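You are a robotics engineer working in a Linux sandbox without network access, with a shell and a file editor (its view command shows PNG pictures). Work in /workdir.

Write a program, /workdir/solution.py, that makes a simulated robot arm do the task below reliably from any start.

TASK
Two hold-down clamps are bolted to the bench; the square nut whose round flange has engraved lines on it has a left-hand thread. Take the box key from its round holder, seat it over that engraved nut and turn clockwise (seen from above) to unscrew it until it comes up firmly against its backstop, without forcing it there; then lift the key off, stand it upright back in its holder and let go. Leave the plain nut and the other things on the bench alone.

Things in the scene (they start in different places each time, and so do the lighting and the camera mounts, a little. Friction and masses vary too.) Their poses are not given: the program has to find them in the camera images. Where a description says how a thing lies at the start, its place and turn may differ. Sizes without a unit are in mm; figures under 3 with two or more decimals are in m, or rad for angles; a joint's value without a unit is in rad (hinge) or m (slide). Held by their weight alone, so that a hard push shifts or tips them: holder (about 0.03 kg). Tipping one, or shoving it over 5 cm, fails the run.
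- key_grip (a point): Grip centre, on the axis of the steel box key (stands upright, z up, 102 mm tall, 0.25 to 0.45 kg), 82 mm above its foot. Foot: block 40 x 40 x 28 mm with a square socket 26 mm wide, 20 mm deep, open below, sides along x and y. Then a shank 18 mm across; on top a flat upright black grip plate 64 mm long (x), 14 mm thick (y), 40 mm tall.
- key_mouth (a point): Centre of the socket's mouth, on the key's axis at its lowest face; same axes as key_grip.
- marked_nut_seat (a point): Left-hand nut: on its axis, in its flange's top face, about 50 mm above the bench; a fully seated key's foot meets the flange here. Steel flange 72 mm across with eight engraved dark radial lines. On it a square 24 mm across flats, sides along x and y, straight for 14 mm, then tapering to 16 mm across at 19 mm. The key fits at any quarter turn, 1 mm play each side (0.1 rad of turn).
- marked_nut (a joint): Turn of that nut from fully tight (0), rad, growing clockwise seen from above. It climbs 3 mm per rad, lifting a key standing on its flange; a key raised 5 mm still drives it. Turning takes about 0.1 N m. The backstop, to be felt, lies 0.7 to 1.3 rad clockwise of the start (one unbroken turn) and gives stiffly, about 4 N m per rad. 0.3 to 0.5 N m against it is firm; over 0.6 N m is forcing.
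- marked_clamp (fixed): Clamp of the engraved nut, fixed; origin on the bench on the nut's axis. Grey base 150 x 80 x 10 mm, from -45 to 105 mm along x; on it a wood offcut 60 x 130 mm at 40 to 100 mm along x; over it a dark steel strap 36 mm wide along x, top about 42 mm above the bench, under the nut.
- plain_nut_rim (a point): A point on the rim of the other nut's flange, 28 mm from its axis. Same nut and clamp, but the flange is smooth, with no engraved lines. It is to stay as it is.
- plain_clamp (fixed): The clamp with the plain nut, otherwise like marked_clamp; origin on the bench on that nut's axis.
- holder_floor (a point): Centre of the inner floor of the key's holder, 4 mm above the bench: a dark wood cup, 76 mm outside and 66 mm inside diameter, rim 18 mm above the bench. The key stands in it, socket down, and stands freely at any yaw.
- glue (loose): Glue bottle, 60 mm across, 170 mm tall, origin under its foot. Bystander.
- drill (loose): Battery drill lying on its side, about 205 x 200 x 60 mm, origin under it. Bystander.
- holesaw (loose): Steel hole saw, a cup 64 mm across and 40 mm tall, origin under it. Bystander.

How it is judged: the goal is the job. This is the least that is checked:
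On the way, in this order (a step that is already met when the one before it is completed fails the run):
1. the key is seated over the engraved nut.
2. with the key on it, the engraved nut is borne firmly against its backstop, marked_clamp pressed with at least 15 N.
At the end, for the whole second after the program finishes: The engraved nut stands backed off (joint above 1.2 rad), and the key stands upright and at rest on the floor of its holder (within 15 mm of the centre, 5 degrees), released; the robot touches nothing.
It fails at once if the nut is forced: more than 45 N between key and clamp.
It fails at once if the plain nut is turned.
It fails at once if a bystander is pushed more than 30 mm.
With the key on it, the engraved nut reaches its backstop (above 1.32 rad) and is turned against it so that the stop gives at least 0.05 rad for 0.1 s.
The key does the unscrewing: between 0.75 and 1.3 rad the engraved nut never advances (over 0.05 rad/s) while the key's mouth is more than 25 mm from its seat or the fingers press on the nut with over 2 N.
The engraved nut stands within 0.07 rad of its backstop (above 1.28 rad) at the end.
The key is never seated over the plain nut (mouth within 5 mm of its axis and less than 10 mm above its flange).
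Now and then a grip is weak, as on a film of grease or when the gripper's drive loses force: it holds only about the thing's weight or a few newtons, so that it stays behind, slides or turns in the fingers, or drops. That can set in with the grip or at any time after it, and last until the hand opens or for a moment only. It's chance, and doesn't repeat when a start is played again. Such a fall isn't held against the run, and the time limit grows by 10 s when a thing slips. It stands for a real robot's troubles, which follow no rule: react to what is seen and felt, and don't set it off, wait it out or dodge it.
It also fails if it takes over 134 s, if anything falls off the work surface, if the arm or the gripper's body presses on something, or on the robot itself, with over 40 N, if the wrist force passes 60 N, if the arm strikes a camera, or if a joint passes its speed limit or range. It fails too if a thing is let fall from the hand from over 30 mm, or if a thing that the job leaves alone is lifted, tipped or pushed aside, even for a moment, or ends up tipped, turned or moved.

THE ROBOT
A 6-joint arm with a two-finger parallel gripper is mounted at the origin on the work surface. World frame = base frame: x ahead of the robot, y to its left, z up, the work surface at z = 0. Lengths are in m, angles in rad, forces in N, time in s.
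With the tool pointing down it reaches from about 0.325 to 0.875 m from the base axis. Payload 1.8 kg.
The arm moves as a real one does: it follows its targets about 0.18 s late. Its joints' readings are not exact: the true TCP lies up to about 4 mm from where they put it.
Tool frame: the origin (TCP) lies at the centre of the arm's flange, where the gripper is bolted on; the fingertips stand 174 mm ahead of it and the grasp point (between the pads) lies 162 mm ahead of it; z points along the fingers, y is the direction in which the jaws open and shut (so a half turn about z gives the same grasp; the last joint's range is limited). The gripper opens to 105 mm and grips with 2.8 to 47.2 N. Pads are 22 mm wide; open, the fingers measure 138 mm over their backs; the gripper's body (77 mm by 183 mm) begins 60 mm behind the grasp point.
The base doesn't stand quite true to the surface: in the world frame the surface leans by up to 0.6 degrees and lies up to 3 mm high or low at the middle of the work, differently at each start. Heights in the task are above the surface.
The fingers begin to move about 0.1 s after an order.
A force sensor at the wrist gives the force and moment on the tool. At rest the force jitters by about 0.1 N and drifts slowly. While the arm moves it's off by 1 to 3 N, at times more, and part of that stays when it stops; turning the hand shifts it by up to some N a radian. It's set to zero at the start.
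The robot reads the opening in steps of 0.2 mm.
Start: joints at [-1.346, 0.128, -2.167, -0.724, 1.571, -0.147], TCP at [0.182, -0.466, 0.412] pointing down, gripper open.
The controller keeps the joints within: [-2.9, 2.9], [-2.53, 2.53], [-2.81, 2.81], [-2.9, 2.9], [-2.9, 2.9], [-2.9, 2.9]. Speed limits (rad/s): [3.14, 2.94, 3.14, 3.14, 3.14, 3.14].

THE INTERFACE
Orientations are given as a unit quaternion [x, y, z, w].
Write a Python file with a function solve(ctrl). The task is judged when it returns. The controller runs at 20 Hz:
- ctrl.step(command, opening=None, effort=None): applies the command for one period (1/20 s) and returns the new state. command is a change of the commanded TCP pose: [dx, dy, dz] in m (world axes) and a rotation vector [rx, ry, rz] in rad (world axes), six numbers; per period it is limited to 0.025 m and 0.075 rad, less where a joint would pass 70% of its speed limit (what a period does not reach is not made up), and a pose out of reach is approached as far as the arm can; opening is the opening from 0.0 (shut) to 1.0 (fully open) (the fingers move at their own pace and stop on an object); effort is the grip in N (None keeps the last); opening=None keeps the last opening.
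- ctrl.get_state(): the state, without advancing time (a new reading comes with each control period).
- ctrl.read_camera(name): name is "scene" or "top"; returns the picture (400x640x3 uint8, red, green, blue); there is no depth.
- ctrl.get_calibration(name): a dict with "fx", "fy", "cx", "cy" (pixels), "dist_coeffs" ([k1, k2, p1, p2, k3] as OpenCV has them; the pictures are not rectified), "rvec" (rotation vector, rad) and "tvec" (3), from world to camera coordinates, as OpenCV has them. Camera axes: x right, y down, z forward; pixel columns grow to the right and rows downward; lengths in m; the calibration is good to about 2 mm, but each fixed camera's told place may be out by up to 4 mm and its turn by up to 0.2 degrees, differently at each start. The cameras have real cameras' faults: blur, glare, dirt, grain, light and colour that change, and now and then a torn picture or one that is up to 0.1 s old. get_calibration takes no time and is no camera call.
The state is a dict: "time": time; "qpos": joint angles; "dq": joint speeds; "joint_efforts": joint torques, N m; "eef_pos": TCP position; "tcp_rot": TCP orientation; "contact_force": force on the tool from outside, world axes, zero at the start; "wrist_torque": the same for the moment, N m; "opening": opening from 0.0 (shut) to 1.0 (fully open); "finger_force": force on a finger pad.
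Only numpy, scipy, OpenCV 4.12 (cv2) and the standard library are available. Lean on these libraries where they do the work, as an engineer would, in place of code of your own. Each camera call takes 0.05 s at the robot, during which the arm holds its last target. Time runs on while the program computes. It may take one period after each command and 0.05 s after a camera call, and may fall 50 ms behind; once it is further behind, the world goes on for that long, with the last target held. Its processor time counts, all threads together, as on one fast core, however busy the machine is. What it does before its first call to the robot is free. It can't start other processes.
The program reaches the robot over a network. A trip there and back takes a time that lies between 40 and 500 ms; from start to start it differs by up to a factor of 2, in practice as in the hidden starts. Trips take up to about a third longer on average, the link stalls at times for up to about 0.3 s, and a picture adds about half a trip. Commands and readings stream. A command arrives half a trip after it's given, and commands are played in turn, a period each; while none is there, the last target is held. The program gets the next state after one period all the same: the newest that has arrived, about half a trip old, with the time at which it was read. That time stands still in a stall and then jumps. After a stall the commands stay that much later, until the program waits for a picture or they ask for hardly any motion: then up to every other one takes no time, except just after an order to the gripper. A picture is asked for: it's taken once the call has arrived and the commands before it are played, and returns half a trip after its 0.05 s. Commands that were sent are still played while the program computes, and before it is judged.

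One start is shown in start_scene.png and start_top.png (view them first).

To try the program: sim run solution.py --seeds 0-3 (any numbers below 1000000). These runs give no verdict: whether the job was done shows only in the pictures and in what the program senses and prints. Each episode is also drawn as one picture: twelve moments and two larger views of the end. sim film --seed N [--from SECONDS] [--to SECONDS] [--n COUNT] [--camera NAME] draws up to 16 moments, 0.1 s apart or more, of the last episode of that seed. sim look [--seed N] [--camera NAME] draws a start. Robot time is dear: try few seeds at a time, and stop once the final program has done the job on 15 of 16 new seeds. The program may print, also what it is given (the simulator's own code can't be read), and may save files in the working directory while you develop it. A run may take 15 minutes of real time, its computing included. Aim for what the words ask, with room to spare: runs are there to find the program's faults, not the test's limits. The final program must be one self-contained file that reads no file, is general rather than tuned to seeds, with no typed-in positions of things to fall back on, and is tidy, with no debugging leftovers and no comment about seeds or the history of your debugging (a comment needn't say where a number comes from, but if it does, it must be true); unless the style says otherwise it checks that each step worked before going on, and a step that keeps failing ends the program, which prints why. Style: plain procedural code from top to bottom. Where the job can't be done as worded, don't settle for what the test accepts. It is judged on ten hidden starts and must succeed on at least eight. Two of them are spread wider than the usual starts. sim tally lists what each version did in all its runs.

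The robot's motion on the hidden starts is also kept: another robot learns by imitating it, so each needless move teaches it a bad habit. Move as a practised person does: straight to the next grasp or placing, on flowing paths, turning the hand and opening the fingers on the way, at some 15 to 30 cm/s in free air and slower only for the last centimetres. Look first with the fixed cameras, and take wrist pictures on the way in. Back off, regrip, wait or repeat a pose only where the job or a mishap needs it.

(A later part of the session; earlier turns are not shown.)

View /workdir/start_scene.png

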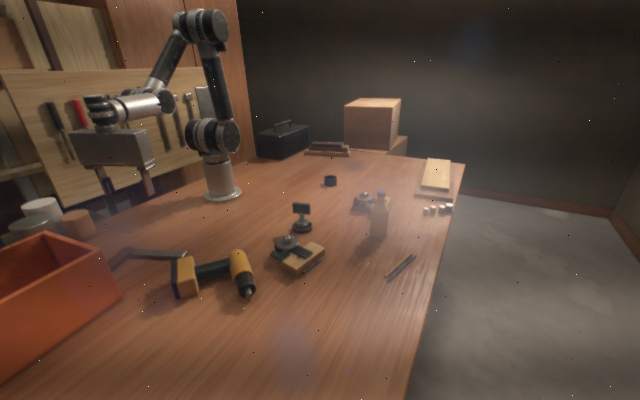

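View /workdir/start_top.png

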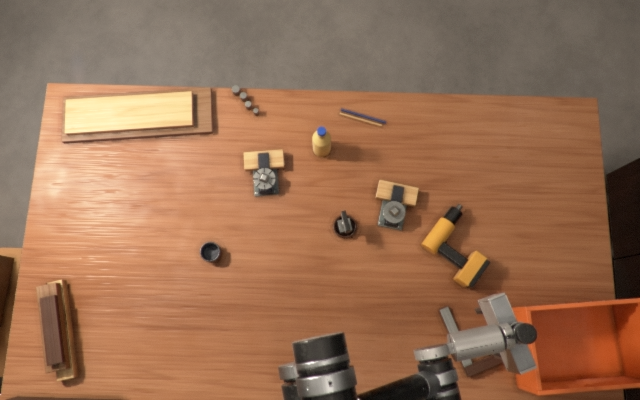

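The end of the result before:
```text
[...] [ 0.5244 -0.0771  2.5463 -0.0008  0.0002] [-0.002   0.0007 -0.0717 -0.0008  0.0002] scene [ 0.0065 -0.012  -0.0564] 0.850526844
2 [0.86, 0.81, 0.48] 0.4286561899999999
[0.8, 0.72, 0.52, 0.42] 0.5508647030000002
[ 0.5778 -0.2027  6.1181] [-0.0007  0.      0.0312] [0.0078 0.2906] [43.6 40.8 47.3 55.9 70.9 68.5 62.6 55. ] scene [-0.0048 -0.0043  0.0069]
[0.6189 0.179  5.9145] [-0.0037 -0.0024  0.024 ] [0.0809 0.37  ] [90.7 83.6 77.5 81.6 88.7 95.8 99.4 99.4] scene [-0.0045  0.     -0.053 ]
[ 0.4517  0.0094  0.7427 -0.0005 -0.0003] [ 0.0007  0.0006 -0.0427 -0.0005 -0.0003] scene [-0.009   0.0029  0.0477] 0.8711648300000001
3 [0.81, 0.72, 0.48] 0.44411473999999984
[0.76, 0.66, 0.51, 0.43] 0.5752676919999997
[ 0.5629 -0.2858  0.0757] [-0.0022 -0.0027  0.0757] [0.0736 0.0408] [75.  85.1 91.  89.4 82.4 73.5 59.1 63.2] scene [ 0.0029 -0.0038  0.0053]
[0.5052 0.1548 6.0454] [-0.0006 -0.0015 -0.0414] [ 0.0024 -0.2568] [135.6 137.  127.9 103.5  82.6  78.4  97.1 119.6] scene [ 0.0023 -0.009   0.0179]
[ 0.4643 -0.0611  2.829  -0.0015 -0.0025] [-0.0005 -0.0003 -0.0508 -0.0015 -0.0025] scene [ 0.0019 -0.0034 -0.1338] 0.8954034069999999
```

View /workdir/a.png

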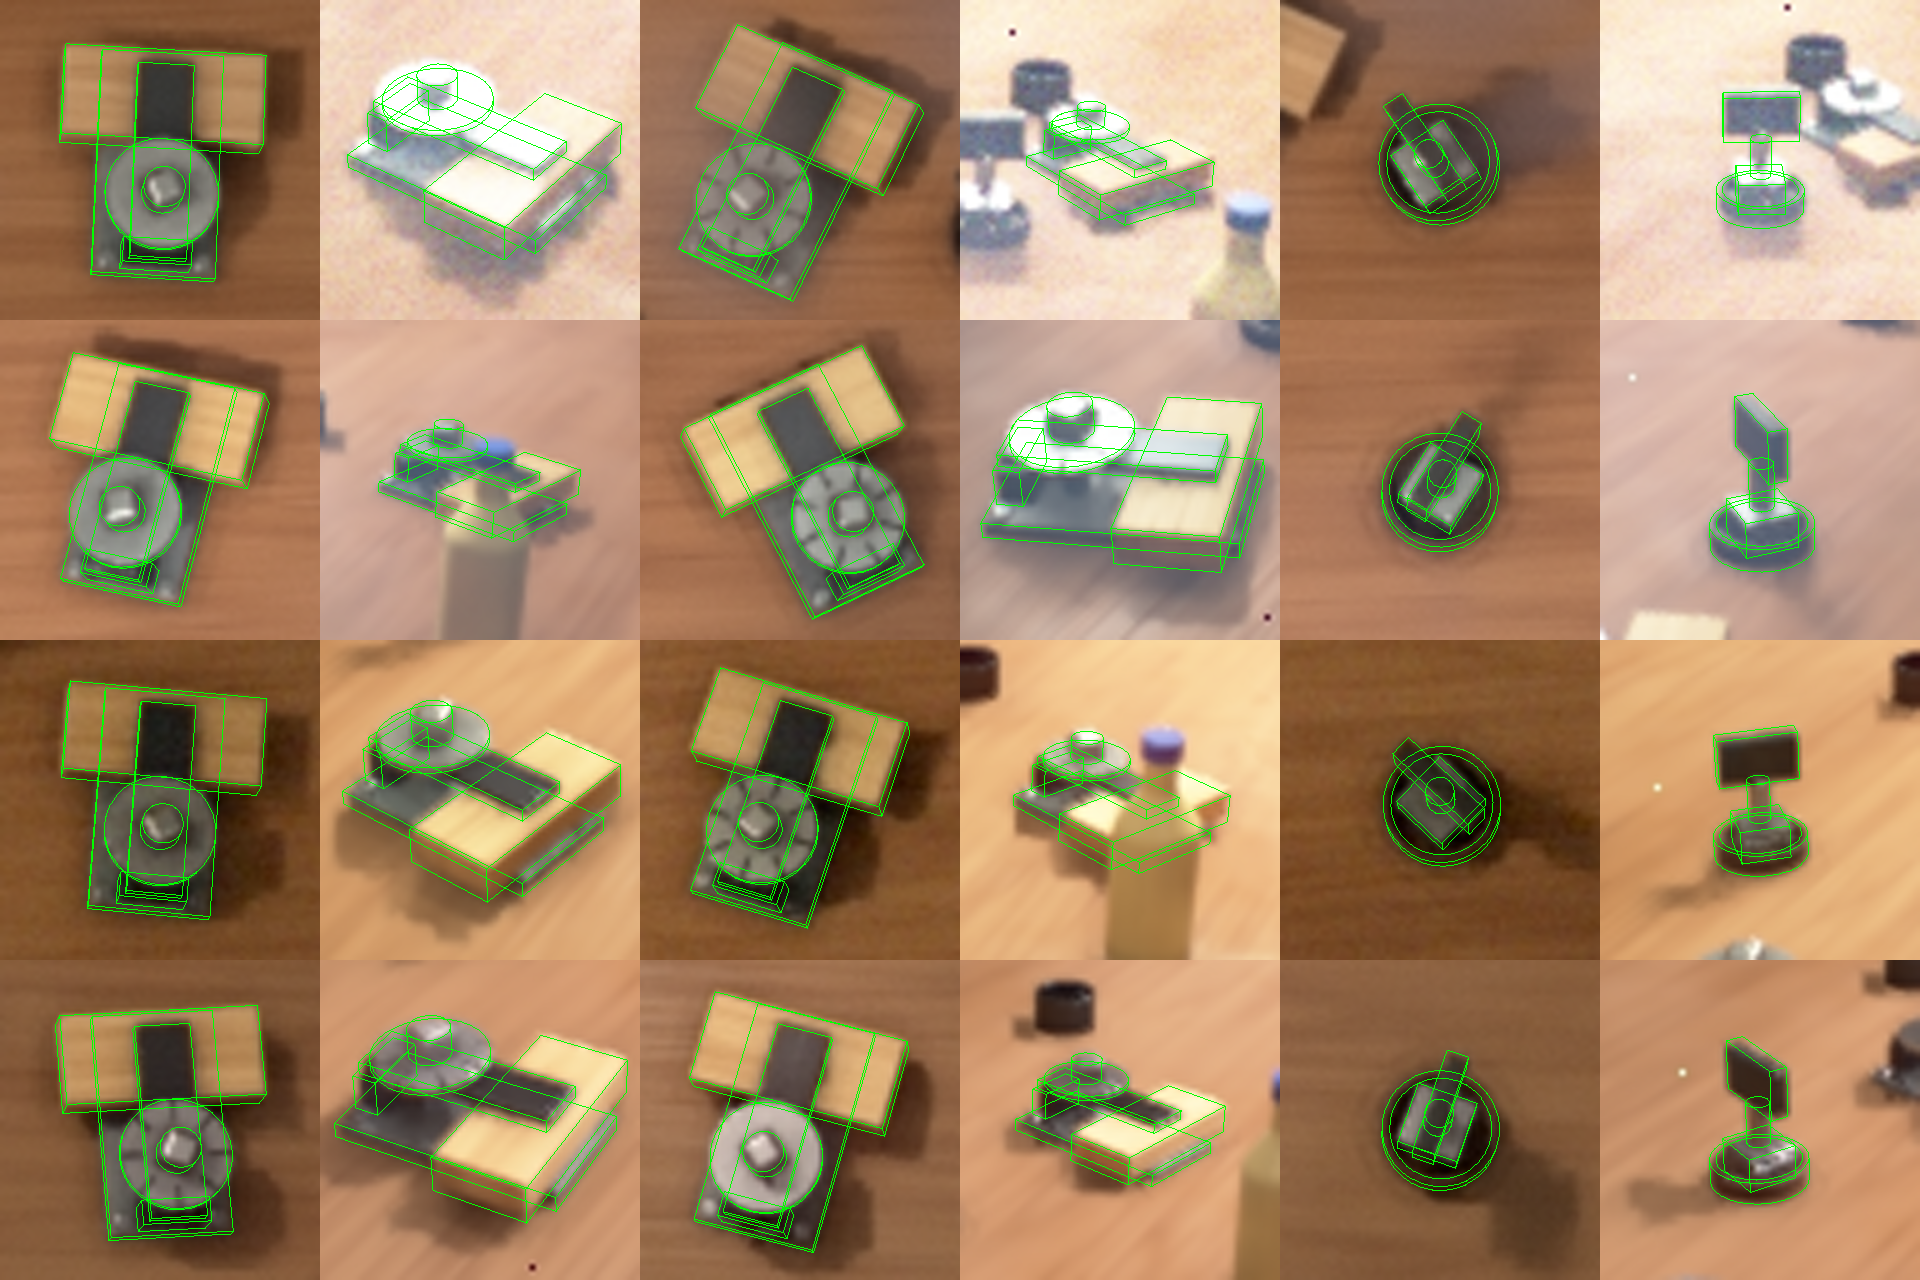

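```bash
cd /workdir; cat > logwrap.py <<'E'

import pickle as _pk
_solve=solve
class _L:
    def __init__(s,c): s.c=c; s.d={'cal':{n:c.get_calibration(n) for n in('top','scene')},'top':[],'scene':[],'log':[],'shots':[]}; s.cmd=np.zeros(6); s.o=1; s.e=0
    def step(s,cmd,opening=None,effort=None):
        st=s.c.step(cmd,opening=opening,effort=effort); s.cmd=s.cmd+cmd
        if opening is not None: s.o=opening
        if effort is not None: s.e=effort
        s.d['log'].append(dict(st,cmd=s.cmd,o=s.o,e=s.e)); return st
    def get_state(s): return s.c.get_state()
    def get_calibration(s,n): return s.c.get_calibration(n)
    def read_camera(s,n):
        im=s.c.read_camera(n); s.d[n].append(im); s.d['shots'].append((n,len(s.d['log']))); return im
def solve(ctrl):
    l=_L(ctrl)
    try: _solve(l)
    finally:
        f='/workdir/data/r%.6f.pkl'%l.d['cal']['top']['tvec'][0]; _pk.dump(l.d,open(f,'wb')); print('SAVED',f)
E
cat > dev.sh <<'E'
#!/bin/bash
# usage: dev.sh seeds files...
s=$1; shift; cat "$@" logwrap.py > dev.py; sim run dev.py --seeds $s > out.txt 2>&1
awk '/^seed/{s=$2; sub(":","",s)} /SAVED/{system("mv "$2" data/s"s".pkl")}' out.txt; grep -v SAVED out.txt
E
chmod +x dev.sh
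cat > show.py <<'E'
import pickle,sys,numpy as np
from scipy.spatial.transform import Rotation as R
d=pickle.load(open(f'data/s{sys.argv[1]}.pkl','rb'));L=d['log'];a,b=float(sys.argv[2]),float(sys.argv[3]);k=int(sys.argv[4]) if len(sys.argv)>4 else 1
p0=L[0]['eef_pos'];yw=lambda s:np.arctan2(*R.from_quat(s['tcp_rot']).as_matrix()[1::-1,0]);y0=yw(L[0])
f=lambda v,fm:' '.join(fm%x for x in v)
for s in [s for s in L if a<=s['time']<=b][::k]:
    print('%.2f'%s['time'],'c',f((p0+s['cmd'][:3])*1e3-[0,0,244],'%.1f'),'%.3f'%(y0+s['cmd'][5]),'p',f(s['eef_pos']*1e3-[0,0,244],'%.1f'),'%.3f'%yw(s),'F',f(s['contact_force'],'%.1f'),'T',f(s['wrist_torque'],'%.3f'),'o %.1f %.1f f %.1f'%(s['o']*105,s['opening']*105,s['finger_force']))
E
cat > exp1.py <<'E'

def look(ctrl,name,k=1):
    c=dict(ctrl.get_calibration(name));c['R']=cv2.Rodrigues(c['rvec'])[0]
    c['image']=np.mean([ctrl.read_camera(name) for _ in range(k)],0).astype('f4');c['features']=features(c['image']);return c
def wrap(a,p): return (a+p/2)%p-p/2
def solve(ctrl):
    top=look(ctrl,'top',2);sc=look(ctrl,'scene')
    cl=[fit([top],clamp_model,p,[.7*MM,.7*MM,.015]) for _,p in search(top,clamp_model,np.arange(32)*np.pi/16,2)]
    q=max(cl,key=lambda q:engraving(top,q)[0]);e=engraving(top,q)[1];w=window(top,standing(SQUARE,q),2)
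    ny=min([e+np.pi/8,e-np.pi/8],key=lambda y:(misfit(top,standing(CLAMP,q)+standing(SQUARE,[q[0],q[1],y]),*w)**2).sum())
    k=fit([top],key_in_holder_model,np.r_[search(top,key_in_holder_model,np.arange(12)*np.pi/12,3)[0][1],0,0],[.7*MM,.7*MM,.03,.7*MM,.7*MM])
    print(q,ny,k)
    s=ctrl.get_state();m=Rotation.from_quat(s['tcp_rot']).as_matrix()
    cur=np.r_[s['eef_pos']-[0,0,.244],np.arctan2(m[1,0],m[0,0])]
    def st(d=(0,0,0,0),**kw):
        cur[:]+=d; return ctrl.step(np.r_[d[:3],0,0,d[3]],**kw)
    def go(t,T,**kw):
        d=np.array(t)-cur;u=np.linspace(0,1,int(T*20)+1)
        for x in np.diff(u**3*(10-15*u+6*u*u)): st(d*x,**kw)
    def wait(n,**kw):
        for _ in range(n): s=st(**kw)
        return s
    ky=wrap(k[2],np.pi)
    go([k[0],k[1],.06,ky],2.5,opening=45/105,effort=20);go([k[0],k[1],.004,ky],.8);wait(10)
    for w in np.arange(45,8,-1.): st(opening=w/105)
    wait(15,opening=0)
    go([k[0],k[1],.09,ky],1);wait(20)
    ny=ky+wrap(ny-ky,np.pi/2)
    go([q[0],q[1],.09,ny],1.5);go([q[0],q[1],.076,ny],.5);s=wait(20);F0=s['contact_force']
    while cur[2]>.04:
        s=st([0,0,-.0002,0])
        if np.linalg.norm(s['contact_force']-F0)>5:break
    s=wait(20)
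    if cur[2]<.057:
        go(cur+[0,0,.005,0],.4);s=wait(15);T0=s['wrist_torque'][2]
        for i in range(400):
            v=.02 if i<30 else .005
            s=st([0,0,.003*v,-v])
            if abs(s['wrist_torque'][2]-T0)>.25:break
        wait(20);go(cur+[0,0,0,.1],.5);wait(10)
    go(cur+[0,0,.04,0],1);wait(10)
E
./dev.sh 1-2 vis.py exp1.py; python3 show.py 1 5 30 2
```

```text
seed 1: ran (21.78 s, 0.62 s of it while the program computed)
  peaks (forces smoothed over 0.04 s; joint_speed as a share of its limit): {'wrist_N': 16.81, 'joint_speed': 0.42}
  printed:
    [ 0.5170193  -0.31131025  0.40696829] 0.10993149623890508 [ 5.24360281e-01 -7.71390050e-02  2.54667673e+00 -7.62671254e-04
      2.65490549e-04]
seed 2: ran (20.75 s, 0.61 s of it while the program computed)
  peaks (forces smoothed over 0.04 s; joint_speed as a share of its limit): {'wrist_N': 6.26, 'joint_speed': 0.32}
  printed:
    [0.61904159 0.17902168 5.91412882] 0.7627651967410095 [ 4.51861545e-01  9.42287683e-03  7.49702741e-01 -5.00288840e-04
     -8.35317778e-04]
seed 1 drawn, picture: /workdir/pics/film_6_1.png
seed 2 drawn, picture: /workdir/pics/film_6_2.png
2 run
5.02 c 509.4 -94.1 64.7 -0.621 p 352.2 -273.3 120.6 -0.900 F -0.2 -0.6 0.9 T 0.012 -0.004 0.007 o 45.0 44.9 f 0.0
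5.07 c 516.8 -85.7 62.4 -0.608 p 364.9 -259.0 116.5 -0.878 F -0.4 -0.1 0.2 T 0.011 0.003 0.004 o 45.0 44.9 f 0.0
5.17 c 521.4 -80.5 60.9 -0.600 p 388.7 -229.8 106.7 -0.833 F 0.4 -0.3 0.5 T 0.002 -0.036 0.008 o 45.0 44.9 f 0.0
5.37 c 523.7 -77.9 60.2 -0.596 p 433.6 -175.8 89.6 -0.749 F 0.2 0.2 -0.2 T 0.017 -0.024 0.011 o 45.0 44.9 f 0.0
5.45 c 524.3 -77.2 60.0 -0.595 p 450.7 -156.1 84.1 -0.718 F 0.9 0.6 -0.5 T 0.023 -0.022 0.003 o 45.0 44.9 f 0.0
5.55 c 524.4 -77.1 59.9 -0.595 p 469.0 -135.0 78.1 -0.685 F 1.2 0.4 0.4 T 0.036 -0.029 0.007 o 45.0 44.9 f 0.0
5.64 c 524.4 -77.1 57.3 -0.595 p 483.4 -118.4 73.4 -0.659 F 1.3 0.9 -0.4 T 0.028 -0.033 0.003 o 45.0 44.9 f 0.0
5.71 c 524.4 -77.1 49.9 -0.595 p 492.3 -108.0 70.5 -0.643 F 0.2 0.5 -1.1 T 0.038 -0.033 0.009 o 45.0 44.9 f 0.0
5.81 c 524.4 -77.1 38.5 -0.595 p 503.3 -95.5 67.1 -0.624 F -0.0 0.6 -0.4 T 0.043 -0.012 0.006 o 45.0 44.9 f 0.0
5.90 c 524.4 -77.1 25.5 -0.595 p 511.7 -87.6 65.1 -0.611 F 0.2 1.1 -0.1 T 0.032 -0.036 0.005 o 45.0 44.9 f 0.0
6.00 c 524.4 -77.1 14.1 -0.595 p 518.1 -82.1 63.2 -0.602 F -0.1 0.1 0.2 T 0.033 -0.032 0.002 o 45.0 44.9 f 0.0
6.16 c 524.4 -77.1 6.7 -0.595 p 522.8 -78.3 61.6 -0.596 F 0.6 0.6 -0.2 T 0.025 -0.016 0.005 o 45.0 44.9 f 0.0
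6.26 c 524.4 -77.1 4.1 -0.595 p 523.6 -77.7 61.1 -0.596 F 0.2 0.7 0.0 T 0.011 -0.016 0.001 o 45.0 44.9 f 0.0
6.37 c 524.4 -77.1 4.0 -0.595 p 524.0 -77.6 59.8 -0.595 F -0.3 0.5 -0.5 T 0.021 0.016 0.011 o 45.0 44.9 f 0.0
6.47 c 524.4 -77.1 4.0 -0.595 p 524.9 -77.7 57.7 -0.595 F 0.3 0.5 0.2 T 0.010 -0.007 0.015 o 45.0 44.9 f 0.0
6.57 c 524.4 -77.1 4.0 -0.595 p 526.5 -78.1 51.3 -0.595 F 0.2 0.8 0.5 T 0.014 -0.005 0.009 o 45.0 44.9 f 0.0
6.67 c 524.4 -77.1 4.0 -0.595 p 527.7 -78.4 40.6 -0.595 F 0.1 0.0 0.8 T 0.005 -0.015 0.006 o 45.0 44.9 f 0.0
6.69 c 524.4 -77.1 4.0 -0.595 p 527.7 -78.4 37.4 -0.595 F -0.1 -0.1 0.8 T 0.013 -0.012 0.003 o 45.0 44.9 f 0.0
6.76 c 524.4 -77.1 4.0 -0.595 p 527.6 -78.4 28.6 -0.595 F 0.5 0.4 0.3 T 0.012 -0.007 0.006 o 45.0 44.9 f 0.0
6.86 c 524.4 -77.1 4.0 -0.595 p 527.5 -78.4 17.2 -0.595 F 0.7 1.0 -0.3 T 0.008 -0.017 0.009 o 43.0 44.9 f 0.0
6.91 c 524.4 -77.1 4.0 -0.595 p 527.1 -78.3 12.7 -0.595 F 0.0 0.4 -0.6 T 0.000 -0.018 0.008 o 41.0 44.9 f 0.0
7.01 c 524.4 -77.1 4.0 -0.595 p 526.0 -77.9 7.0 -0.595 F 0.2 0.3 -0.4 T 0.007 -0.008 0.006 o 39.0 44.9 f 0.0
7.11 c 524.4 -77.1 4.0 -0.595 p 525.4 -77.8 5.9 -0.595 F 0.4 0.6 0.0 T 0.014 -0.010 0.004 o 37.0 44.9 f 0.0
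7.35 c 524.4 -77.1 4.0 -0.595 p 524.7 -77.6 5.9 -0.595 F 0.1 0.2 0.0 T 0.009 -0.008 0.014 o 35.0 44.9 f 0.0
7.45 c 524.4 -77.1 4.0 -0.595 p 524.6 -77.5 5.8 -0.595 F 0.4 0.3 0.1 T 0.017 -0.015 0.004 o 33.0 44.9 f 0.0
7.57 c 524.4 -77.1 4.0 -0.595 p 524.5 -77.5 5.8 -0.595 F 0.1 0.4 0.1 T 0.007 -0.012 0.011 o 31.0 43.8 f 0.0
7.67 c 524.4 -77.1 4.0 -0.595 p 524.5 -77.5 5.4 -0.595 F 0.3 0.1 0.1 T 0.010 -0.013 0.007 o 29.0 41.8 f 0.0
7.74 c 524.4 -77.1 4.0 -0.595 p 524.4 -77.5 4.9 -0.595 F 0.4 0.3 0.4 T 0.009 -0.010 0.014 o 27.0 40.2 f 0.0
7.83 c 524.4 -77.1 4.0 -0.595 p 524.4 -77.5 4.7 -0.595 F 0.4 0.4 0.1 T 0.010 -0.013 0.004 o 25.0 38.5 f 0.0
7.93 c 524.4 -77.1 4.0 -0.595 p 524.4 -77.5 4.7 -0.595 F 0.5 0.5 0.3 T 0.010 -0.011 0.012 o 23.0 36.5 f 0.0
8.07 c 524.4 -77.1 4.0 -0.595 p 524.4 -77.5 4.7 -0.595 F 0.5 0.5 0.1 T 0.008 -0.009 0.012 o 21.0 34.6 f 0.0
8.16 c 524.4 -77.1 4.0 -0.595 p 524.4 -77.5 4.7 -0.595 F 0.5 0.6 0.1 T 0.008 -0.010 0.008 o 19.0 32.6 f 0.0
8.26 c 524.4 -77.1 4.0 -0.595 p 524.4 -77.5 4.7 -0.595 F 0.4 0.3 0.2 T 0.010 -0.009 0.014 o 17.0 30.7 f 0.0
8.36 c 524.4 -77.1 4.0 -0.595 p 524.4 -77.5 4.7 -0.595 F 0.6 0.3 0.1 T 0.011 -0.011 0.012 o 15.0 28.7 f 0.0
8.47 c 524.4 -77.1 4.0 -0.595 p 524.4 -77.4 4.7 -0.595 F 0.5 0.3 0.2 T 0.000 -0.016 0.011 o 13.0 26.6 f 0.0
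8.57 c 524.4 -77.1 4.0 -0.595 p 524.5 -76.8 4.7 -0.594 F 0.2 0.5 0.1 T 0.015 -0.015 0.010 o 11.0 24.6 f 0.0
8.67 c 524.4 -77.1 4.0 -0.595 p 524.5 -76.6 4.7 -0.594 F -0.3 0.2 0.6 T -0.062 0.076 0.004 o 9.0 22.5 f 0.3
8.77 c 524.4 -77.1 4.0 -0.595 p 524.5 -76.6 4.7 -0.594 F -0.2 -0.4 0.8 T -0.116 0.097 0.001 o 0.0 20.5 f 0.4
8.85 c 524.4 -77.1 4.0 -0.595 p 524.5 -76.6 4.7 -0.594 F 0.3 0.3 -0.1 T -0.037 0.008 0.004 o 0.0 18.8 f 0.2
8.95 c 524.4 -77.1 4.0 -0.595 p 524.5 -76.6 4.7 -0.594 F 0.4 0.3 0.0 T -0.034 -0.011 0.004 o 0.0 16.8 f 0.2
9.06 c 524.4 -77.1 4.0 -0.595 p 524.5 -76.6 4.7 -0.594 F -0.4 -0.1 0.7 T -0.102 0.089 -0.000 o 0.0 14.8 f 0.4
9.16 c 524.4 -77.1 4.0 -0.595 p 524.5 -76.6 4.7 -0.594 F 0.5 0.5 -0.1 T 0.003 -0.036 0.013 o 0.0 13.9 f 20.0
9.20 c 524.4 -77.1 4.0 -0.595 p 524.5 -76.6 4.7 -0.594 F 0.5 0.7 -0.0 T 0.025 -0.042 0.015 o 0.0 13.9 f 20.0
9.30 c 524.4 -77.1 4.0 -0.595 p 524.5 -76.6 4.7 -0.594 F 0.5 0.6 0.0 T 0.018 -0.042 0.017 o 0.0 13.9 f 20.0
9.40 c 524.4 -77.1 4.1 -0.595 p 524.5 -76.6 4.7 -0.594 F 0.5 0.6 -0.2 T 0.008 -0.038 0.013 o 0.0 13.9 f 20.0
9.55 c 524.4 -77.1 6.3 -0.595 p 524.5 -76.6 4.7 -0.594 F 0.6 0.7 -0.1 T 0.016 -0.043 0.019 o 0.0 13.9 f 20.0
9.65 c 524.4 -77.1 12.9 -0.595 p 524.5 -76.6 4.7 -0.594 F 0.5 0.6 -0.1 T 0.015 -0.040 0.021 o 0.0 13.9 f 20.0
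9.75 c 524.4 -77.1 24.2 -0.595 p 524.5 -76.6 4.7 -0.594 F 0.5 0.6 0.1 T 0.012 -0.038 0.020 o 0.0 13.9 f 20.0
9.87 c 524.4 -77.1 39.0 -0.595 p 524.5 -76.6 4.7 -0.594 F 0.5 0.5 -0.1 T 0.017 -0.039 0.017 o 0.0 13.9 f 20.0
9.97 c 524.4 -77.1 55.0 -0.595 p 524.5 -76.6 4.7 -0.594 F 0.4 0.6 -0.1 T 0.013 -0.041 0.010 o 0.0 13.9 f 20.0
10.07 c 524.4 -77.1 69.8 -0.595 p 524.5 -76.6 4.7 -0.594 F 0.5 0.7 -0.2 T 0.011 -0.039 0.007 o 0.0 13.9 f 20.0
10.17 c 524.4 -77.1 81.1 -0.595 p 524.5 -76.6 4.7 -0.594 F 0.4 0.7 0.1 T 0.020 -0.038 0.011 o 0.0 13.9 f 20.0
10.25 c 524.4 -77.1 87.7 -0.595 p 524.5 -76.6 4.8 -0.594 F 0.7 0.2 -1.9 T -0.010 -0.052 0.007 o 0.0 13.9 f 20.0
10.33 c 524.4 -77.1 89.9 -0.595 p 524.0 -76.5 5.7 -0.594 F 0.5 0.3 -3.8 T 0.027 0.019 0.010 o 0.0 13.9 f 20.0
10.43 c 524.4 -77.1 90.0 -0.595 p 523.4 -76.3 13.9 -0.594 F 0.4 0.5 -2.6 T 0.025 0.004 0.011 o 0.0 13.9 f 20.0
10.57 c 524.4 -77.1 90.0 -0.595 p 521.6 -75.8 31.0 -0.594 F -0.2 0.8 -3.8 T 0.047 0.067 0.010 o 0.0 13.9 f 20.0
10.67 c 524.4 -77.1 90.0 -0.595 p 521.4 -75.7 46.1 -0.594 F -0.1 0.5 -2.6 T 0.025 0.008 0.006 o 0.0 13.9 f 20.0
10.72 c 524.4 -77.1 90.0 -0.595 p 521.5 -75.8 55.1 -0.594 F 0.1 0.4 -2.8 T 0.018 -0.002 0.012 o 0.0 13.9 f 20.0
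10.82 c 524.4 -77.1 90.0 -0.595 p 521.6 -75.8 69.0 -0.594 F -0.2 1.2 -2.0 T 0.025 0.004 0.012 o 0.0 13.9 f 20.0
10.92 c 524.4 -77.1 90.0 -0.595 p 521.5 -75.8 78.4 -0.594 F 0.4 0.8 -2.0 T 0.035 0.030 0.009 o 0.0 13.9 f 20.0
11.02 c 524.4 -77.1 90.0 -0.595 p 522.3 -76.0 85.1 -0.594 F 0.2 0.4 -2.1 T 0.025 0.014 0.014 o 0.0 13.9 f 20.0
11.12 c 524.4 -77.1 90.0 -0.595 p 523.3 -76.3 88.1 -0.594 F 0.5 0.5 -2.6 T 0.029 0.005 0.009 o 0.0 13.9 f 20.0
11.22 c 524.4 -77.1 90.0 -0.595 p 523.8 -76.4 88.6 -0.594 F 0.3 0.4 -2.7 T 0.025 0.003 0.005 o 0.0 13.9 f 20.0
11.36 c 524.4 -77.1 90.0 -0.595 p 524.2 -76.5 89.3 -0.594 F 0.5 0.5 -2.6 T 0.027 0.007 0.010 o 0.0 13.9 f 20.0
11.46 c 524.4 -77.2 90.0 -0.595 p 524.3 -76.6 89.9 -0.594 F 0.4 0.4 -2.6 T 0.031 0.013 0.008 o 0.0 13.9 f 20.0
11.57 c 524.3 -79.1 90.0 -0.589 p 524.4 -76.6 90.4 -0.594 F 0.4 0.4 -2.9 T 0.026 0.010 0.010 o 0.0 13.9 f 20.0
11.67 c 524.1 -85.5 90.0 -0.570 p 524.4 -76.6 90.7 -0.594 F 0.4 0.2 -2.9 T 0.030 0.012 0.010 o 0.0 13.9 f 20.0
11.73 c 523.7 -97.4 90.0 -0.534 p 524.5 -76.6 90.7 -0.594 F 0.4 0.4 -2.8 T 0.023 0.017 0.006 o 0.0 13.9 f 20.0
11.83 c 523.2 -115.3 90.0 -0.480 p 524.5 -76.6 90.8 -0.594 F 0.3 0.4 -2.7 T 0.028 0.011 0.007 o 0.0 13.9 f 20.0
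11.94 c 522.4 -138.4 90.0 -0.411 p 524.5 -76.6 90.8 -0.594 F 0.3 0.3 -2.7 T 0.025 0.008 0.006 o 0.0 13.9 f 20.0
12.04 c 521.6 -165.3 90.0 -0.330 p 524.5 -76.6 90.9 -0.594 F 0.6 0.3 -2.7 T 0.028 0.018 0.014 o 0.0 13.9 f 20.0
12.16 c 520.7 -194.2 90.0 -0.242 p 524.5 -76.6 90.9 -0.594 F 0.5 0.4 -2.7 T 0.025 0.015 0.005 o 0.0 13.9 f 20.0
12.26 c 519.8 -223.2 90.0 -0.155 p 524.6 -76.7 91.0 -0.591 F 0.4 1.3 -2.6 T 0.109 0.004 0.009 o 0.0 13.9 f 20.0
12.34 c 518.9 -250.1 90.0 -0.074 p 524.5 -78.7 91.2 -0.582 F 0.7 0.8 -2.9 T 0.097 0.015 0.014 o 0.0 13.9 f 20.0
12.42 c 518.2 -273.1 90.0 -0.005 p 524.3 -83.2 91.7 -0.568 F 0.1 0.7 -2.1 T 0.085 0.020 0.012 o 0.0 13.9 f 20.0
12.52 c 517.7 -291.0 90.0 0.049 p 523.9 -93.5 93.0 -0.537 F -0.1 1.4 -1.6 T 0.090 0.015 0.008 o 0.0 13.9 f 20.0
12.62 c 517.3 -303.0 90.0 0.085 p 523.3 -110.5 95.6 -0.484 F 0.4 1.1 -2.2 T 0.091 0.024 0.006 o 0.0 13.9 f 20.0
12.72 c 517.1 -309.3 90.0 0.104 p 522.8 -131.6 96.9 -0.420 F -0.1 0.3 -1.7 T 0.082 0.024 0.007 o 0.0 13.9 f 20.0
12.84 c 517.0 -311.2 90.0 0.110 p 522.1 -161.2 96.8 -0.331 F 0.6 1.4 -2.2 T 0.058 0.025 0.014 o 0.0 13.9 f 20.0
12.94 c 517.0 -311.3 89.9 0.110 p 521.4 -189.2 96.8 -0.248 F 1.3 1.4 -2.0 T 0.030 0.029 0.013 o 0.0 13.9 f 20.0
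13.03 c 517.0 -311.3 87.7 0.110 p 520.7 -212.8 96.8 -0.179 F -0.3 1.0 -2.2 T 0.012 0.022 0.015 o 0.0 13.9 f 20.0
13.12 c 517.0 -311.3 83.0 0.110 p 519.8 -239.8 96.7 -0.100 F 0.7 1.6 -1.8 T -0.016 0.031 0.017 o 0.0 13.9 f 20.0
13.26 c 517.0 -311.3 78.3 0.110 p 518.6 -270.6 96.5 -0.010 F 0.9 1.0 -3.0 T -0.039 0.027 0.016 o 0.0 13.9 f 20.0
13.36 c 517.0 -311.3 76.1 0.110 p 517.9 -288.1 96.4 0.041 F 0.5 0.5 -2.6 T -0.047 0.025 0.014 o 0.0 13.9 f 20.0
13.43 c 517.0 -311.3 76.0 0.110 p 517.4 -297.6 96.3 0.068 F -0.0 0.4 -2.7 T -0.039 0.035 0.025 o 0.0 13.9 f 20.0
13.53 c 517.0 -311.3 76.0 0.110 p 517.0 -305.5 96.2 0.091 F 0.1 0.7 -2.6 T -0.026 0.034 0.015 o 0.0 13.9 f 20.0
13.67 c 517.0 -311.3 76.0 0.110 p 517.0 -309.6 94.8 0.105 F 0.7 0.9 -2.5 T -0.001 0.021 0.019 o 0.0 13.9 f 20.0
13.77 c 517.0 -311.3 76.0 0.110 p 517.0 -310.5 92.1 0.109 F 0.6 1.1 -2.6 T 0.020 0.030 0.022 o 0.0 13.9 f 20.0
13.85 c 517.0 -311.3 76.0 0.110 p 517.2 -310.9 88.5 0.110 F 0.2 1.5 -3.4 T 0.049 0.062 0.021 o 0.0 13.9 f 20.0
13.95 c 517.0 -311.3 76.0 0.110 p 518.0 -311.7 85.0 0.110 F 0.1 1.1 -2.5 T 0.006 0.008 0.017 o 0.0 13.9 f 20.0
14.02 c 517.0 -311.3 76.0 0.110 p 518.5 -312.3 82.8 0.110 F 0.5 0.7 -2.9 T 0.010 0.007 0.011 o 0.0 13.9 f 20.0
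14.12 c 517.0 -311.3 76.0 0.110 p 518.7 -312.6 79.9 0.110 F 0.7 0.8 -2.8 T -0.001 -0.011 0.020 o 0.0 13.9 f 20.0
14.22 c 517.0 -311.3 76.0 0.110 p 518.0 -312.2 78.0 0.110 F 0.4 1.0 -2.9 T 0.018 0.025 0.019 o 0.0 13.9 f 20.0
14.36 c 517.0 -311.3 76.0 0.110 p 517.5 -311.8 77.5 0.110 F 0.1 1.0 -2.5 T 0.016 0.016 0.019 o 0.0 13.9 f 20.0
14.43 c 517.0 -311.3 75.8 0.110 p 517.4 -311.7 77.3 0.110 F 0.3 1.1 -2.8 T 0.017 0.016 0.019 o 0.0 13.9 f 20.0
14.47 c 517.0 -311.3 75.4 0.110 p 517.3 -311.7 77.2 0.110 F 0.2 1.2 -2.8 T 0.013 0.022 0.021 o 0.0 13.9 f 20.0
14.57 c 517.0 -311.3 75.0 0.110 p 517.2 -311.6 77.1 0.110 F 0.3 1.2 -2.6 T 0.020 0.017 0.017 o 0.0 13.9 f 20.0
14.73 c 517.0 -311.3 74.6 0.110 p 517.1 -311.5 77.0 0.110 F 0.2 1.2 -2.6 T 0.019 0.018 0.016 o 0.0 13.9 f 20.0
14.83 c 517.0 -311.3 74.2 0.110 p 517.1 -311.5 77.0 0.110 F 0.3 1.1 -2.6 T 0.016 0.015 0.016 o 0.0 13.9 f 20.0
14.93 c 517.0 -311.3 73.8 0.110 p 517.1 -311.5 77.0 0.110 F 0.2 1.2 -2.5 T 0.017 0.024 0.024 o 0.0 13.9 f 20.0
15.03 c 517.0 -311.3 73.4 0.110 p 517.1 -311.5 76.9 0.110 F 0.3 1.1 -2.5 T 0.018 0.026 0.019 o 0.0 13.9 f 20.0
15.12 c 517.0 -311.3 73.0 0.110 p 517.1 -311.5 77.0 0.110 F 0.3 1.0 -2.5 T 0.018 0.021 0.020 o 0.0 13.9 f 20.0
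15.22 c 517.0 -311.3 72.6 0.110 p 517.0 -311.5 77.1 0.110 F 0.3 1.1 -2.6 T 0.015 0.026 0.020 o 0.0 13.9 f 20.0
15.32 c 517.0 -311.3 72.2 0.110 p 517.1 -311.5 76.7 0.110 F 0.4 1.2 -2.8 T 0.016 0.017 0.018 o 0.0 13.9 f 20.0
15.42 c 517.0 -311.3 71.8 0.110 p 517.1 -311.5 75.7 0.110 F 0.5 0.9 -2.5 T 0.018 0.020 0.016 o 0.0 13.9 f 20.0
15.53 c 517.0 -311.3 71.4 0.110 p 517.1 -311.5 75.2 0.110 F 0.4 1.0 -2.7 T 0.016 0.018 0.017 o 0.0 13.9 f 20.0
15.66 c 517.0 -311.3 71.0 0.110 p 517.1 -311.5 75.1 0.110 F 0.4 1.0 -2.6 T 0.014 0.021 0.024 o 0.0 13.9 f 20.0
15.72 c 517.0 -311.3 70.6 0.110 p 517.1 -311.5 75.0 0.110 F 0.4 0.8 -2.6 T 0.019 0.022 0.020 o 0.0 13.9 f 20.0
15.82 c 517.0 -311.3 70.2 0.110 p 517.1 -311.5 74.6 0.110 F 0.3 1.2 -2.8 T 0.016 0.016 0.016 o 0.0 13.9 f 20.0
15.97 c 517.0 -311.3 69.8 0.110 p 517.1 -311.5 74.0 0.110 F 0.1 1.1 -2.6 T 0.021 0.023 0.014 o 0.0 13.9 f 20.0
16.07 c 517.0 -311.3 69.4 0.110 p 517.1 -311.5 73.6 0.110 F 0.0 0.9 -2.7 T 0.011 0.017 0.015 o 0.0 13.9 f 20.0
16.14 c 517.0 -311.3 69.0 0.110 p 517.1 -311.5 73.3 0.110 F 0.1 0.9 -2.7 T 0.012 0.014 0.011 o 0.0 13.9 f 20.0
16.24 c 517.0 -311.3 68.6 0.110 p 517.1 -311.5 72.9 0.110 F 0.1 1.1 -2.4 T 0.013 0.022 0.013 o 0.0 13.9 f 20.0
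16.35 c 517.0 -311.3 68.2 0.110 p 517.1 -311.5 72.5 0.110 F 0.1 0.9 -2.6 T 0.012 0.018 0.015 o 0.0 13.9 f 20.0
16.45 c 517.0 -311.3 67.8 0.110 p 517.1 -311.5 72.1 0.110 F 0.3 1.0 -2.6 T 0.016 0.014 0.016 o 0.0 13.9 f 20.0
16.55 c 517.0 -311.3 67.4 0.110 p 517.1 -311.5 71.7 0.110 F 0.0 1.1 -2.6 T 0.019 0.016 0.018 o 0.0 13.9 f 20.0
16.65 c 517.0 -311.3 67.0 0.110 p 517.1 -311.5 71.3 0.110 F 0.3 1.0 -2.5 T 0.023 0.016 0.018 o 0.0 13.9 f 20.0
16.73 c 517.0 -311.3 66.6 0.110 p 517.1 -311.5 71.0 0.110 F 0.3 1.0 -2.4 T 0.017 0.012 0.015 o 0.0 13.9 f 20.0
16.82 c 517.0 -311.3 66.2 0.110 p 517.1 -311.5 70.6 0.110 F -0.0 1.0 -2.4 T 0.015 0.019 0.022 o 0.0 13.9 f 20.0
16.92 c 517.0 -311.3 65.8 0.110 p 517.1 -311.5 70.2 0.110 F 0.3 1.0 -2.4 T 0.013 0.014 0.014 o 0.0 13.9 f 20.0
17.01 c 517.0 -311.3 65.4 0.110 p 517.1 -311.5 69.9 0.110 F 0.2 0.9 -2.5 T 0.016 0.023 0.013 o 0.0 13.9 f 20.0
17.11 c 517.0 -311.3 65.0 0.110 p 517.1 -311.5 69.5 0.110 F 0.2 0.9 -2.4 T 0.013 0.015 0.013 o 0.0 13.9 f 20.0
17.18 c 517.0 -311.3 64.6 0.110 p 517.1 -311.5 69.2 0.110 F 0.3 1.1 -2.7 T 0.018 0.019 0.017 o 0.0 13.9 f 20.0
17.27 c 517.0 -311.3 64.2 0.110 p 517.1 -311.6 69.1 0.110 F -0.2 1.3 -0.3 T 0.043 0.087 0.016 o 0.0 13.9 f 20.0
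17.47 c 517.0 -311.3 63.8 0.110 p 517.3 -311.7 69.0 0.110 F -0.5 1.8 3.1 T 0.136 0.230 0.012 o 0.0 13.9 f 20.0
17.52 c 517.0 -311.3 63.8 0.110 p 517.3 -311.7 69.0 0.110 F -0.5 1.9 4.4 T 0.160 0.276 0.002 o 0.0 13.9 f 20.0
17.67 c 517.0 -311.3 63.8 0.110 p 517.5 -311.8 68.9 0.110 F -1.3 2.4 7.5 T 0.227 0.398 0.005 o 0.0 13.9 f 20.0
17.77 c 517.0 -311.3 63.8 0.110 p 517.5 -311.9 68.9 0.110 F -1.6 2.5 8.8 T 0.271 0.460 0.004 o 0.0 13.9 f 20.0
17.86 c 517.0 -311.3 63.8 0.110 p 517.6 -311.9 68.9 0.110 F -1.4 2.9 10.2 T 0.302 0.514 0.002 o 0.0 13.9 f 20.0
17.96 c 517.0 -311.3 63.8 0.110 p 517.7 -312.0 68.8 0.110 F -1.8 3.0 11.3 T 0.336 0.576 -0.000 o 0.0 13.9 f 20.0
17.99 c 517.0 -311.3 63.8 0.110 p 517.7 -312.0 68.8 0.110 F -1.9 3.0 11.9 T 0.348 0.599 -0.001 o 0.0 13.9 f 20.0
18.01 c 517.0 -311.3 63.8 0.110 p 517.7 -312.0 68.8 0.110 F -2.0 3.1 12.2 T 0.362 0.611 -0.005 o 0.0 13.9 f 20.0
18.11 c 517.0 -311.3 63.8 0.110 p 517.8 -312.1 68.8 0.110 F -2.0 3.3 13.6 T 0.404 0.676 -0.004 o 0.0 13.9 f 20.0
18.34 c 517.0 -311.3 63.8 0.110 p 517.9 -312.2 68.7 0.110 F -2.7 3.8 16.5 T 0.558 0.863 -0.010 o 0.0 13.9 f 20.0
18.41 c 517.0 -311.3 63.8 0.110 p 517.9 -312.2 68.7 0.110 F -1.9 2.9 15.4 T 0.381 0.646 -0.005 o 0.0 13.9 f 20.0
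18.51 c 517.0 -311.3 64.1 0.110 p 518.0 -312.2 68.7 0.110 F -2.3 3.1 15.7 T 0.424 0.704 -0.006 o 0.0 13.9 f 20.0
18.61 c 517.0 -311.3 66.1 0.110 p 518.0 -312.2 68.7 0.110 F -2.2 3.2 15.6 T 0.434 0.714 -0.009 o 0.0 13.9 f 20.0
18.76 c 517.0 -311.3 70.3 0.110 p 518.0 -312.2 68.7 0.110 F -2.3 3.0 15.7 T 0.427 0.715 -0.003 o 0.0 13.9 f 20.0
18.82 c 517.0 -311.3 76.5 0.110 p 518.0 -312.2 68.7 0.110 F -2.2 3.1 15.8 T 0.436 0.714 -0.009 o 0.0 13.9 f 20.0
18.92 c 517.0 -311.3 83.8 0.110 p 518.0 -312.2 68.7 0.110 F -2.4 3.1 15.7 T 0.439 0.712 -0.010 o 0.0 13.9 f 20.0
19.02 c 517.0 -311.3 91.1 0.110 p 518.0 -312.2 68.7 0.110 F -2.3 3.2 15.6 T 0.428 0.714 -0.002 o 0.0 13.9 f 20.0
19.12 c 517.0 -311.3 97.3 0.110 p 518.0 -312.2 68.7 0.110 F -2.6 3.1 15.6 T 0.435 0.716 -0.007 o 0.0 13.9 f 20.0
19.23 c 517.0 -311.3 101.5 0.110 p 518.0 -312.2 68.7 0.110 F -2.3 3.1 15.6 T 0.436 0.714 -0.015 o 0.0 13.9 f 20.0
19.37 c 517.0 -311.3 103.5 0.110 p 518.0 -312.2 68.7 0.110 F -2.4 3.0 15.7 T 0.431 0.711 -0.004 o 0.0 13.9 f 20.0
19.46 c 517.0 -311.3 103.8 0.110 p 518.0 -312.2 68.7 0.110 F -1.7 2.8 15.7 T 0.369 0.626 -0.005 o 0.0 13.9 f 20.0
19.48 c 517.0 -311.3 103.8 0.110 p 517.9 -312.2 68.7 0.110 F -0.3 1.3 14.4 T 0.039 0.191 0.008 o 0.0 13.9 f 20.0
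19.58 c 517.0 -311.3 103.8 0.110 p 517.1 -311.5 69.1 0.110 F 0.9 0.3 0.4 T -0.145 -0.130 0.021 o 0.0 13.9 f 20.0
19.75 c 517.0 -311.3 103.8 0.110 p 515.3 -310.1 76.3 0.110 F -0.3 0.7 -3.3 T 0.045 0.072 0.014 o 0.0 13.9 f 20.0
19.85 c 517.0 -311.3 103.8 0.110 p 516.0 -310.7 87.5 0.110 F 0.4 0.8 -2.5 T -0.000 -0.000 0.023 o 0.0 13.9 f 20.0
19.92 c 517.0 -311.3 103.8 0.110 p 516.4 -311.0 94.0 0.110 F 0.4 0.8 -1.9 T 0.007 0.001 0.020 o 0.0 13.9 f 20.0
```

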